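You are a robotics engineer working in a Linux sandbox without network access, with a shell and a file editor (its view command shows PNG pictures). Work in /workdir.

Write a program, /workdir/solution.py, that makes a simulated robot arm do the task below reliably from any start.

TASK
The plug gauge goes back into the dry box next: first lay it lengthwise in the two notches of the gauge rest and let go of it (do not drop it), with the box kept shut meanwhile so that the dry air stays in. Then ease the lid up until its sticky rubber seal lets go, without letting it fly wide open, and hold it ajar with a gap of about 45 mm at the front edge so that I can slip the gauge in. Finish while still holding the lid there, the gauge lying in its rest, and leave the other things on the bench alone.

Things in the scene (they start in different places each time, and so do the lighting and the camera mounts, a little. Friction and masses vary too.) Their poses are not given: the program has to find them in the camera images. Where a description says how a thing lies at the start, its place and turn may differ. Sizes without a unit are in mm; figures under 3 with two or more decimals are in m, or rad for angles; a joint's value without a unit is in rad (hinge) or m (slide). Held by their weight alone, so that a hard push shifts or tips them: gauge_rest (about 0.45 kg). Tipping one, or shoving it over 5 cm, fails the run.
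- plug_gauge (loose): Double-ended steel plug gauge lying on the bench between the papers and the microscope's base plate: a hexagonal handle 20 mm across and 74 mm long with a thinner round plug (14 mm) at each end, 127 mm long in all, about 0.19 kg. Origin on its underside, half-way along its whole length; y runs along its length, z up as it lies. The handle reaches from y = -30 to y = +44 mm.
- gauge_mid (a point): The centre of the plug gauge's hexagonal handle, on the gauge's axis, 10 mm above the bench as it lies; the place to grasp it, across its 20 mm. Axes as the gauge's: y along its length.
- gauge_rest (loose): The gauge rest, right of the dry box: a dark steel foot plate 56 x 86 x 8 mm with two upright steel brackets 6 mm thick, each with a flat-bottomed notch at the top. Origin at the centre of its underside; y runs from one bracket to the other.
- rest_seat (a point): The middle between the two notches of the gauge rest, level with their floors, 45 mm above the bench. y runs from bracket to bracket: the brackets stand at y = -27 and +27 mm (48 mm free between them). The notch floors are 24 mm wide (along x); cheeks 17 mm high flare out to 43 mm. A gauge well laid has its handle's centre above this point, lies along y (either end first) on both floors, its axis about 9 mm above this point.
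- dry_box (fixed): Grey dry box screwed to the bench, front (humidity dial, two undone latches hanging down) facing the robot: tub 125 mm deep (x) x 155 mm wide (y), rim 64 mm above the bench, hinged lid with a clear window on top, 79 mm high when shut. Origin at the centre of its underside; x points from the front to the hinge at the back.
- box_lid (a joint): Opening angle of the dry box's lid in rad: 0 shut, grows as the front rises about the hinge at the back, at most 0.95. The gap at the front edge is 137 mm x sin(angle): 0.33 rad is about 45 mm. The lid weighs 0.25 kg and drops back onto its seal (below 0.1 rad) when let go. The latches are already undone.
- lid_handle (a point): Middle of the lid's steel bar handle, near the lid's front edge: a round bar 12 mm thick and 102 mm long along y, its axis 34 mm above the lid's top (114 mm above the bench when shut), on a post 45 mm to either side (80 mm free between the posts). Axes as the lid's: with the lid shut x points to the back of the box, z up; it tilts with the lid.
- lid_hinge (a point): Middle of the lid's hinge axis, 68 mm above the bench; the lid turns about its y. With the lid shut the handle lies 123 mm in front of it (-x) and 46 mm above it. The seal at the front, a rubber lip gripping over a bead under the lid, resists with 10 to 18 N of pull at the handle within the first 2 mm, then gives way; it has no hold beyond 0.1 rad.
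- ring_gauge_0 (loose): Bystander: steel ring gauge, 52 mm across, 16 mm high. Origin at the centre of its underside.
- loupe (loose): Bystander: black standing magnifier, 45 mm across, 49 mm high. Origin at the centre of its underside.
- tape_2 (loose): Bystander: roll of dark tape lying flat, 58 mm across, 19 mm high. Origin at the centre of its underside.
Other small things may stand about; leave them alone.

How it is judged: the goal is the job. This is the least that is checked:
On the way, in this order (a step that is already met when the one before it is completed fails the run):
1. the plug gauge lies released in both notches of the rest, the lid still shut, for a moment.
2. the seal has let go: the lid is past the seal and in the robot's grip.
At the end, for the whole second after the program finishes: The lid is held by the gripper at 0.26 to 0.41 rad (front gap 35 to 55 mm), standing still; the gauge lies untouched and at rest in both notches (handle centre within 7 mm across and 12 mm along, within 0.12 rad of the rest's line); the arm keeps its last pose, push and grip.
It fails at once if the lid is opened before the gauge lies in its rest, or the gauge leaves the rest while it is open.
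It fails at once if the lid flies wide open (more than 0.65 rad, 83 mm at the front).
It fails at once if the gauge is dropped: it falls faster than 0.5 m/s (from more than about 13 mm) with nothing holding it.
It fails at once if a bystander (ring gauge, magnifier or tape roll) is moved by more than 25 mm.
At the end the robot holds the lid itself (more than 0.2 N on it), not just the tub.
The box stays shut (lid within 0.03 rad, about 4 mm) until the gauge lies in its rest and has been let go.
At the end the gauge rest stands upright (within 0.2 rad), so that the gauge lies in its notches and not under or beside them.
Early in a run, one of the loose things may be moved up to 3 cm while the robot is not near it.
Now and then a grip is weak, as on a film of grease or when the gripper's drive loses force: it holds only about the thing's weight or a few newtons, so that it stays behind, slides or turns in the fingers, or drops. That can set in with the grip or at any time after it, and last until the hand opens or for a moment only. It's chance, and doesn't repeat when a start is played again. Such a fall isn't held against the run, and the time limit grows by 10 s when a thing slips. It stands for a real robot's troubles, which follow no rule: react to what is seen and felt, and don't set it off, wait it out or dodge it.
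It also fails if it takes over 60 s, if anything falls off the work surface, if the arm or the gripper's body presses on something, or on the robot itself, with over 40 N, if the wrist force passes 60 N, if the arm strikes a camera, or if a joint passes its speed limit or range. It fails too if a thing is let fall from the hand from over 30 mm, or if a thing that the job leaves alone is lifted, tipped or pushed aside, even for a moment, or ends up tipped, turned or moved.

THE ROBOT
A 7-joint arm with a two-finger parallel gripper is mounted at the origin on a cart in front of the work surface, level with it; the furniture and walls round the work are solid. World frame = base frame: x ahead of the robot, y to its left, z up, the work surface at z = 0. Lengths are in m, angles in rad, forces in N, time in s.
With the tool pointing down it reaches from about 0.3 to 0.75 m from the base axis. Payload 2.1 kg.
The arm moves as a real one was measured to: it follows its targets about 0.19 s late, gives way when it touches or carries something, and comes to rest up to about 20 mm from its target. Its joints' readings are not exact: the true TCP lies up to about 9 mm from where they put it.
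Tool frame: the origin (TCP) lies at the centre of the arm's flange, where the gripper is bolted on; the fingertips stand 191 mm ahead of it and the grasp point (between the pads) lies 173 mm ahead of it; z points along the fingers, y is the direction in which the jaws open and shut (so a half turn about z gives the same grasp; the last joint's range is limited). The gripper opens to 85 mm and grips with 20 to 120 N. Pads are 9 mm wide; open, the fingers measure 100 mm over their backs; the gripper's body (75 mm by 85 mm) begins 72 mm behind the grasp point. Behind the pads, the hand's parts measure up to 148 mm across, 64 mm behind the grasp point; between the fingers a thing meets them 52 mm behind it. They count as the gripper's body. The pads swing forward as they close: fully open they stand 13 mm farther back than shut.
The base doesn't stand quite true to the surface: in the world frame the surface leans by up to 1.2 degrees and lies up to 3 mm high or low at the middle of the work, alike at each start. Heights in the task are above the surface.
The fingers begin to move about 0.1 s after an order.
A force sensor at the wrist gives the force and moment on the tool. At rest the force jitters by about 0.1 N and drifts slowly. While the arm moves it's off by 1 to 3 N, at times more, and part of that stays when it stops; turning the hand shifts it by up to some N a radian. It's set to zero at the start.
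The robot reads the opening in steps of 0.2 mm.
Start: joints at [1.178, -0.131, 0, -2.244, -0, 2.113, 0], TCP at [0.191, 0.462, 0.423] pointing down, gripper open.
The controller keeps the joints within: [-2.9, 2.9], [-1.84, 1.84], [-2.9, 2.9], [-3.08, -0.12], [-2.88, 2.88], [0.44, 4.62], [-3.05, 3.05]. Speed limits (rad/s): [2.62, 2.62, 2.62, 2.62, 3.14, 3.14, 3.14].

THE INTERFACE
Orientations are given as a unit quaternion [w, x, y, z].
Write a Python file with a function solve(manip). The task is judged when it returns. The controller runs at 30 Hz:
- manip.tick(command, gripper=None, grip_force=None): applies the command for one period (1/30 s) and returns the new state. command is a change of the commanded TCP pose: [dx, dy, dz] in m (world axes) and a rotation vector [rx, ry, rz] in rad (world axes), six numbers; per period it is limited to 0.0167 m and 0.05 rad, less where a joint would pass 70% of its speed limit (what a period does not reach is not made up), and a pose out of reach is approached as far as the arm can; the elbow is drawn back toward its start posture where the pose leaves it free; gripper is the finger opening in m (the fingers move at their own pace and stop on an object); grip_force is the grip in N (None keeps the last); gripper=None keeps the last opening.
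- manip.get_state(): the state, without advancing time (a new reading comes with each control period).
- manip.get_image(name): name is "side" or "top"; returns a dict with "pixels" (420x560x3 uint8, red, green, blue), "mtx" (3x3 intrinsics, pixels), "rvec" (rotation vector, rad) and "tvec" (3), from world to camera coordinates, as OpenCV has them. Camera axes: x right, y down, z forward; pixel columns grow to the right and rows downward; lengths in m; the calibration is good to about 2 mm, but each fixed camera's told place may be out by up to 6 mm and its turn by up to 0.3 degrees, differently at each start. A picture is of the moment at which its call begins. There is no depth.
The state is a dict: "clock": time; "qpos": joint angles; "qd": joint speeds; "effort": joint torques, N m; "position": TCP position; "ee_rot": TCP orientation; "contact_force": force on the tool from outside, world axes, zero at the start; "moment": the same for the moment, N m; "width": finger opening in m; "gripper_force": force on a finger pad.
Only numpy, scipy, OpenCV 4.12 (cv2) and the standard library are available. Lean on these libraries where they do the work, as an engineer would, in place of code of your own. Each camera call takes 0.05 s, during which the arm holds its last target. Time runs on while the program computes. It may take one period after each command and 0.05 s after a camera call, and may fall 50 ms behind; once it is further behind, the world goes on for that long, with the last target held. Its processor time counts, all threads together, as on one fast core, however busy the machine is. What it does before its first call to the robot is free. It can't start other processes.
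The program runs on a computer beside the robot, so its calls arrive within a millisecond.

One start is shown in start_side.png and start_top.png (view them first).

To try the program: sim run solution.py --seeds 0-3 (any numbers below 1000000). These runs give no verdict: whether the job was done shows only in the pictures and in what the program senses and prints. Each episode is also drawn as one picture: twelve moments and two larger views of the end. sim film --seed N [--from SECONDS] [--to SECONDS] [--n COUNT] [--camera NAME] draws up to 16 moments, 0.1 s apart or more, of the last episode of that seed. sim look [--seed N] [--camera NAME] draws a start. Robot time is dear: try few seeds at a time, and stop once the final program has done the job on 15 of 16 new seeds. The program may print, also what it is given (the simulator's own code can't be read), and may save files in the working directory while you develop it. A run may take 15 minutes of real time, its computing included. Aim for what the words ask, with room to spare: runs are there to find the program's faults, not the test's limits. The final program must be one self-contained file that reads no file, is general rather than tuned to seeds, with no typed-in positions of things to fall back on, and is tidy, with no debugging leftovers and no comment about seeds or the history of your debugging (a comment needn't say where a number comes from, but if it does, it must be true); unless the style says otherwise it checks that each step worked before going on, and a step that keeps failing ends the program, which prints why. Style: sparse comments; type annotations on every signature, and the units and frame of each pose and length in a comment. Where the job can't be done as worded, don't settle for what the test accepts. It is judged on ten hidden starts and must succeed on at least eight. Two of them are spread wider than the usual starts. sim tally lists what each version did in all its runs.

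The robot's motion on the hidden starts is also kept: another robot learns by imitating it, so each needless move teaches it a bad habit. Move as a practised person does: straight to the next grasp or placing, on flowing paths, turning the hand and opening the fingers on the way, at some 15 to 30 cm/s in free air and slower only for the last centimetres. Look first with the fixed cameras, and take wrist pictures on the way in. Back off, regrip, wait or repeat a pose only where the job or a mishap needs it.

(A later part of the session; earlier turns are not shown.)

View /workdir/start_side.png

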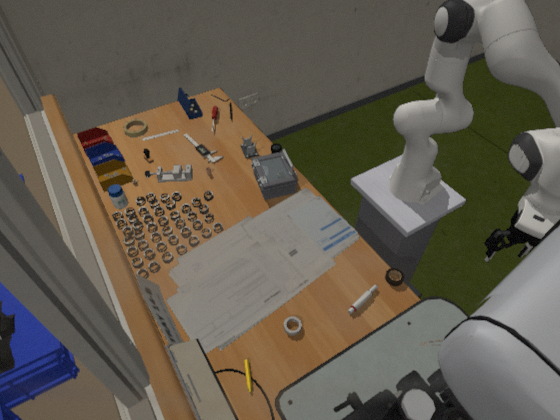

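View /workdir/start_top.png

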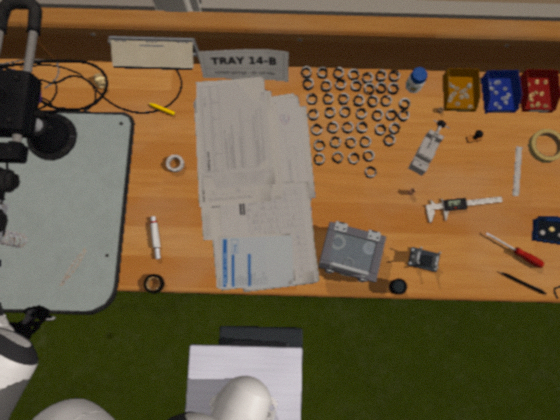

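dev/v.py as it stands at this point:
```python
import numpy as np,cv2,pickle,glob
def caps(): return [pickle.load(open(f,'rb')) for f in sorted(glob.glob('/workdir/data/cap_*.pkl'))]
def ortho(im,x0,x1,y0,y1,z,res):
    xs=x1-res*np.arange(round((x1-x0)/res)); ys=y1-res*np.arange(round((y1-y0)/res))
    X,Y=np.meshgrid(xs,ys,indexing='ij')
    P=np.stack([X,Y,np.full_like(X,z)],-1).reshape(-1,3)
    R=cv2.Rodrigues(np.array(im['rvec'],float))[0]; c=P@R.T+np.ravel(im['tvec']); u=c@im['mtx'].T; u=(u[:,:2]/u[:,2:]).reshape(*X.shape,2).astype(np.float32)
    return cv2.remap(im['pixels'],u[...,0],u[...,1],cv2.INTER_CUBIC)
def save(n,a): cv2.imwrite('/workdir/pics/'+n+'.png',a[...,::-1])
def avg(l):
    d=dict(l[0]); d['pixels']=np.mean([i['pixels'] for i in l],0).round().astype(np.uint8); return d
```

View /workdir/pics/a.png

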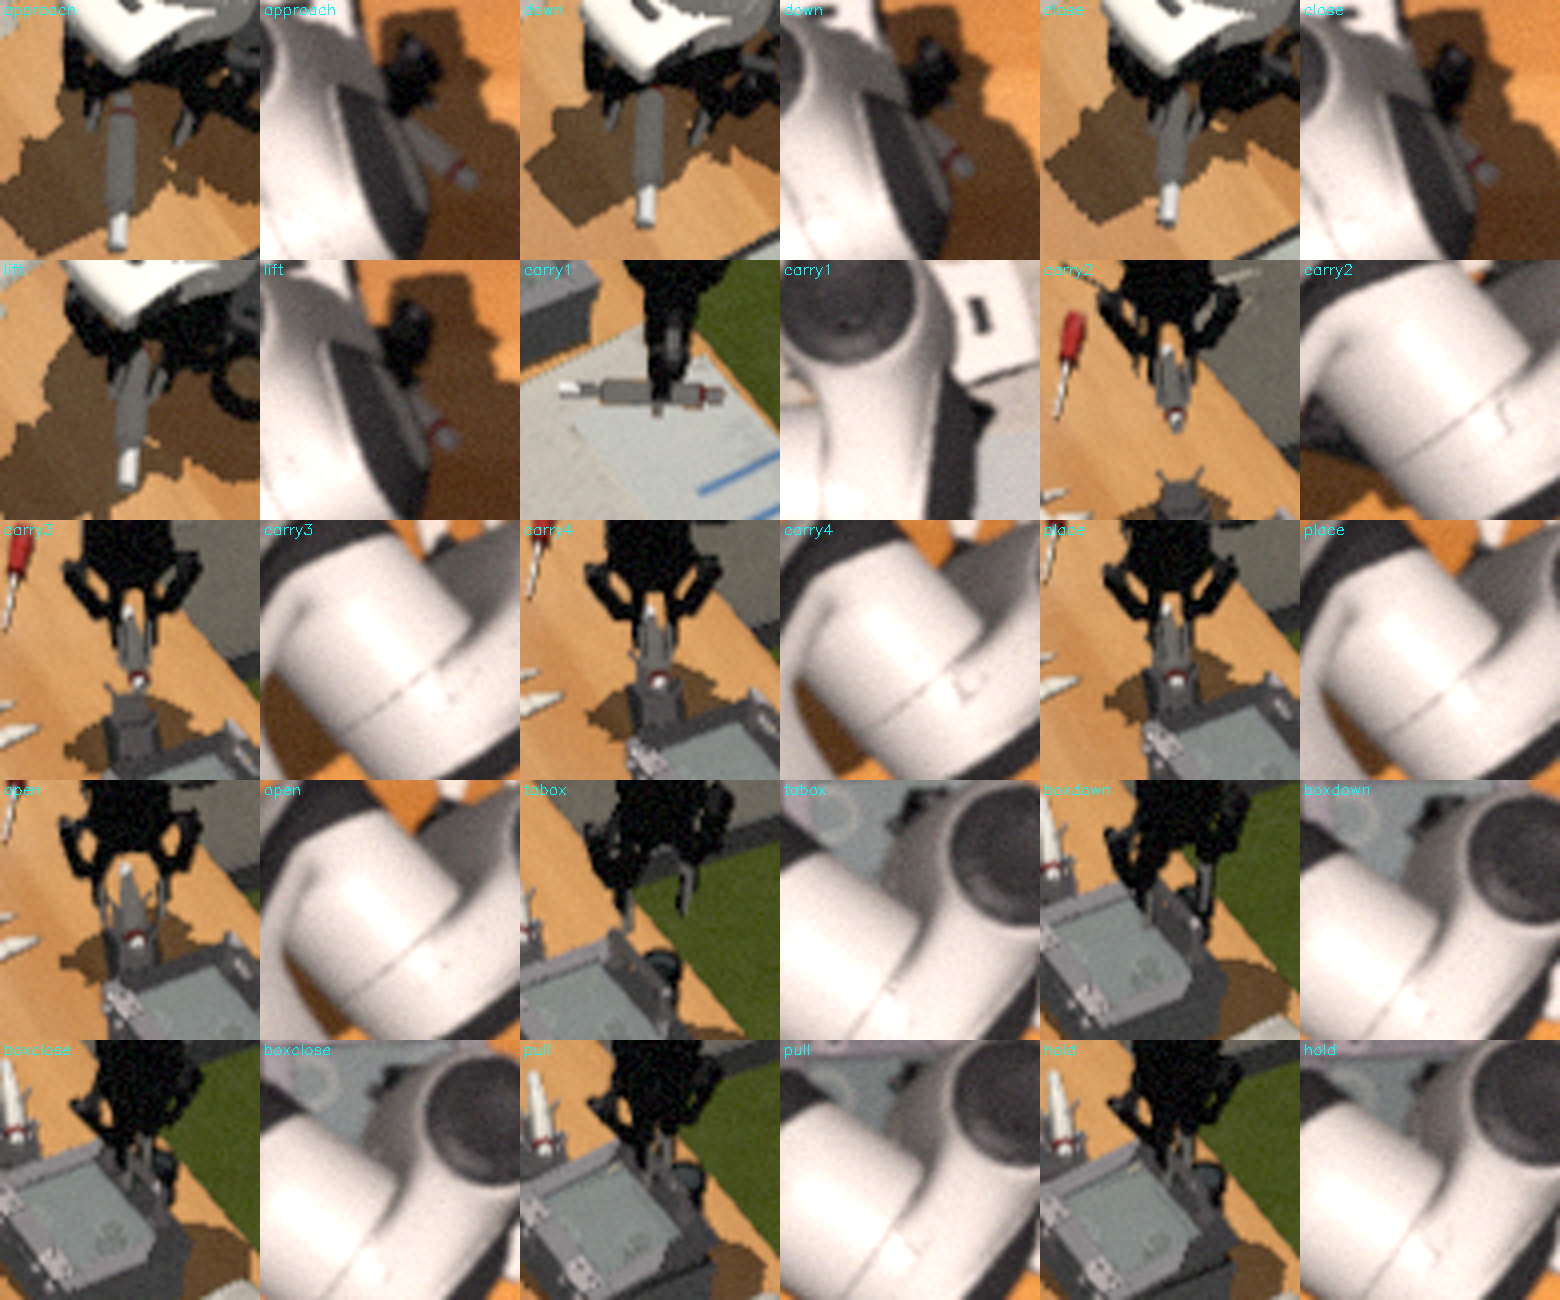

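```bash
cd /workdir/dev; cat > kin.py <<'E'
import numpy as np
from scipy.spatial.transform import Rotation as Rot
DH=[(0,.333,0),(0,0,-np.pi/2),(0,.316,np.pi/2),(.0825,0,np.pi/2),(-.0825,.384,-np.pi/2),(0,0,np.pi/2),(.088,.107,np.pi/2)]
def fk(q):
    T=np.eye(4);Z=[];O=[]
    for (a,d,al),t in zip(DH,q):
        ca,sa,c,s=np.cos(al),np.sin(al),np.cos(t),np.sin(t)
        T=T@np.array([[c,-s,0,a],[s*ca,c*ca,-sa,-d*sa],[s*sa,c*sa,ca,d*ca],[0,0,0,1]]);Z.append(T[:3,2]);O.append(T[:3,3])
    Z=np.array(Z);O=np.array(O)
    return T,np.vstack([np.cross(Z,T[:3,3]-O).T,Z.T])
Q0=np.array([1.178,-.131,0,-2.244,0,2.113,0])
def ik(q,p,R,n=3,k=0.):
    q=q.copy()
    for _ in range(n):
        T,J=fk(q); e=np.r_[p-T[:3,3],(R*Rot.from_matrix(T[:3,:3]).inv()).as_rotvec()]; Jp=np.linalg.pinv(J)
        q+=Jp@e+k*(np.eye(7)-Jp@J)@(Q0-q)
    return q
E
cat > f.py <<'E'
from v import *
from kin import *
from scipy.optimize import least_squares
np.set_printoptions(precision=3,suppress=True,linewidth=220)
log,ims=pickle.load(open(sorted(glob.glob('../data/run_*'))[0],'rb'))
l=log[300];T,J=fk(l['qpos']);print(T[:3,3],l['position'],(Rot.from_matrix(T[:3,:3]).inv()*Rot.from_quat(l['ee_rot'],scalar_first=True)).as_rotvec())
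t=np.array([l['clock'] for l in log]);Q=np.array([l['qpos'] for l in log]);QD=np.array([l['qd'] for l in log]);QC=[]
for l in log:
    R=Rot.from_rotvec(l['b'][3:])*Rot.from_euler('z',l['ref'][3])*Rot.from_euler('x',np.pi); p=l['ref'][:3]+l['b'][:3]-R.apply([0,0,.173])
    QC.append(ik(l['qpos'],p,R))
QC=np.array(QC)
for i in range(0,len(log),60): print(log[i]['tag'],Q[i],(QC[i]-Q[i])*1e3)
free=np.array([l['tag'] in('approach','lift','carry1','carry2','carry3','carry4','up','tobox','boxdown') for l in log])
dt=1/300; tt=np.arange(t[0],t[-1],dt)
import math
def sim(j,p):
    w,tau,d,f,c,v0=p; idx=np.searchsorted(t-1/30,tt,side='right')-1
    u=np.interp(tt-d,tt,QC[idx,j]).tolist(); fr=free[idx].tolist(); qm=np.interp(tt,t,Q[:,j]).tolist()
    x=Q[0,j];v=0;o=[]
    for k in range(len(tt)):
        if not fr[k]: x=qm[k];v=0
        a=w*w*dt; vn=v+a*(u[k]-x+c); 
        vn=vn/(1+a*tau+a*f/v0) if abs(vn)<v0*(1+a*tau)+a*f else (vn-math.copysign(a*f,vn))/(1+a*tau)
        v=vn;x+=v*dt;o.append(x)
    return np.interp(t,tt,o)
P=[]
for j in range(7):
    r=least_squares(lambda p:(sim(j,p)-Q[:,j])[free]*1e3,[12,.12,.03,.008,0,.003],bounds=([2,0,0,0,-.05,1e-4],[80,.4,.2,.05,.05,.05]),x_scale=[3,.02,.02,.002,.002,.002],diff_step=None,max_nfev=30)
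    print(j+1,r.x[:3],r.x[3:]*1e3,np.sqrt(np.mean(r.fun**2)));P.append(r.x)
np.save('../data/plant.npy',P)
E
python3 f.py
```

```text
[0.471 0.    0.361] [0.471 0.    0.361] [ 0. -0.  0.]
approach [ 1.178 -0.128  0.    -2.245  0.     2.113 -0.   ] [-0.032 -3.009 -0.016 -4.403 -0.031  5.452  0.103]
approach [ 0.841  0.144 -0.232 -2.39   0.042  2.531 -0.367] [-34.025  78.328  -5.069  65.7    52.177  14.437 -71.089]
down [ 0.683  0.254 -0.133 -2.329  0.078  2.587 -0.422] [ -3.477  43.251   3.697  -4.826   4.416  53.072 -13.572]
close [ 0.628  0.325 -0.076 -2.333  0.061  2.668 -0.422] [ 3.018  3.053 -7.372  7.717 -8.478 -5.834  9.964]
lift [ 0.608  0.156 -0.064 -2.323  0.018  2.475 -0.378] [  5.99   -9.242  -5.62   -0.39  -23.161 -13.389  32.159]
carry1 [ 0.223 -0.141 -0.221 -2.425 -0.033  2.292  0.514] [ -8.552  -6.746   4.613  34.05  -22.105 -49.922  59.28 ]
carry2 [-0.165 -0.013 -0.318 -2.265 -0.025  2.264  0.726] [-56.512 124.774 -55.297 164.188  60.754 -70.777  84.66 ]
carry3 [-0.606  0.419 -0.243 -1.708  0.126  2.098  1.007] [  5.25   -5.39   -0.58  -67.141   1.176  75.323   4.655]
carry4 [-0.712  0.523 -0.116 -1.802  0.077  2.319  1.03 ] [  2.786 -18.821  -3.398  -1.818   1.625   2.494  13.841]
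place [-0.756  0.544 -0.066 -1.81   0.048  2.352  1.047] [ 2.136  0.072 -2.188 -4.557  3.163 21.548 13.07 ]
up [-0.772  0.487 -0.049 -1.791  0.033  2.297  1.057] [   4.729  -90.614   -7.243   30.015   -5.936 -134.43    19.186]
boxdown [-0.689 -0.077  0.069 -2.372  0.001  2.301  0.897] [ -1.373   4.367  -2.357  -4.404  -5.429  24.668 -20.494]
boxclose [-0.665  0.097  0.04  -2.373 -0.008  2.477  0.897] [  0.718  -9.836  -1.988   4.629 -11.213  -8.951   8.747]
pull [-0.645  0.096  0.022 -2.365 -0.008  2.463  0.897] [  6.678 -30.039   3.44   38.772  -7.645 -58.759  18.788]
hold [-0.626  0.088  0.014 -2.316 -0.009  2.39   0.899] [  8.009 -25.837   4.763  31.954  -4.949 -31.288  28.332]
1 [8.579 0.171 0.   ] [ 0.    -4.472  0.1  ] 5.8838697760475975
2 [16.044  0.153  0.137] [ 7.452  8.941 10.114] 9.165406121030989
3 [10.356  0.222  0.   ] [0.    9.365 5.852] 6.824174974497114
4 [26.13   0.159  0.133] [13.835 -6.952 15.17 ] 9.03590267798778
5 [80.     0.213  0.   ] [20.634 -8.726  0.1  ] 9.257290175839424
6 [7.441 0.153 0.032] [29.851 13.783 10.41 ] 7.244160945109146
7 [42.332  0.192  0.05 ] [19.602  1.456  0.1  ] 8.08243327269254
```

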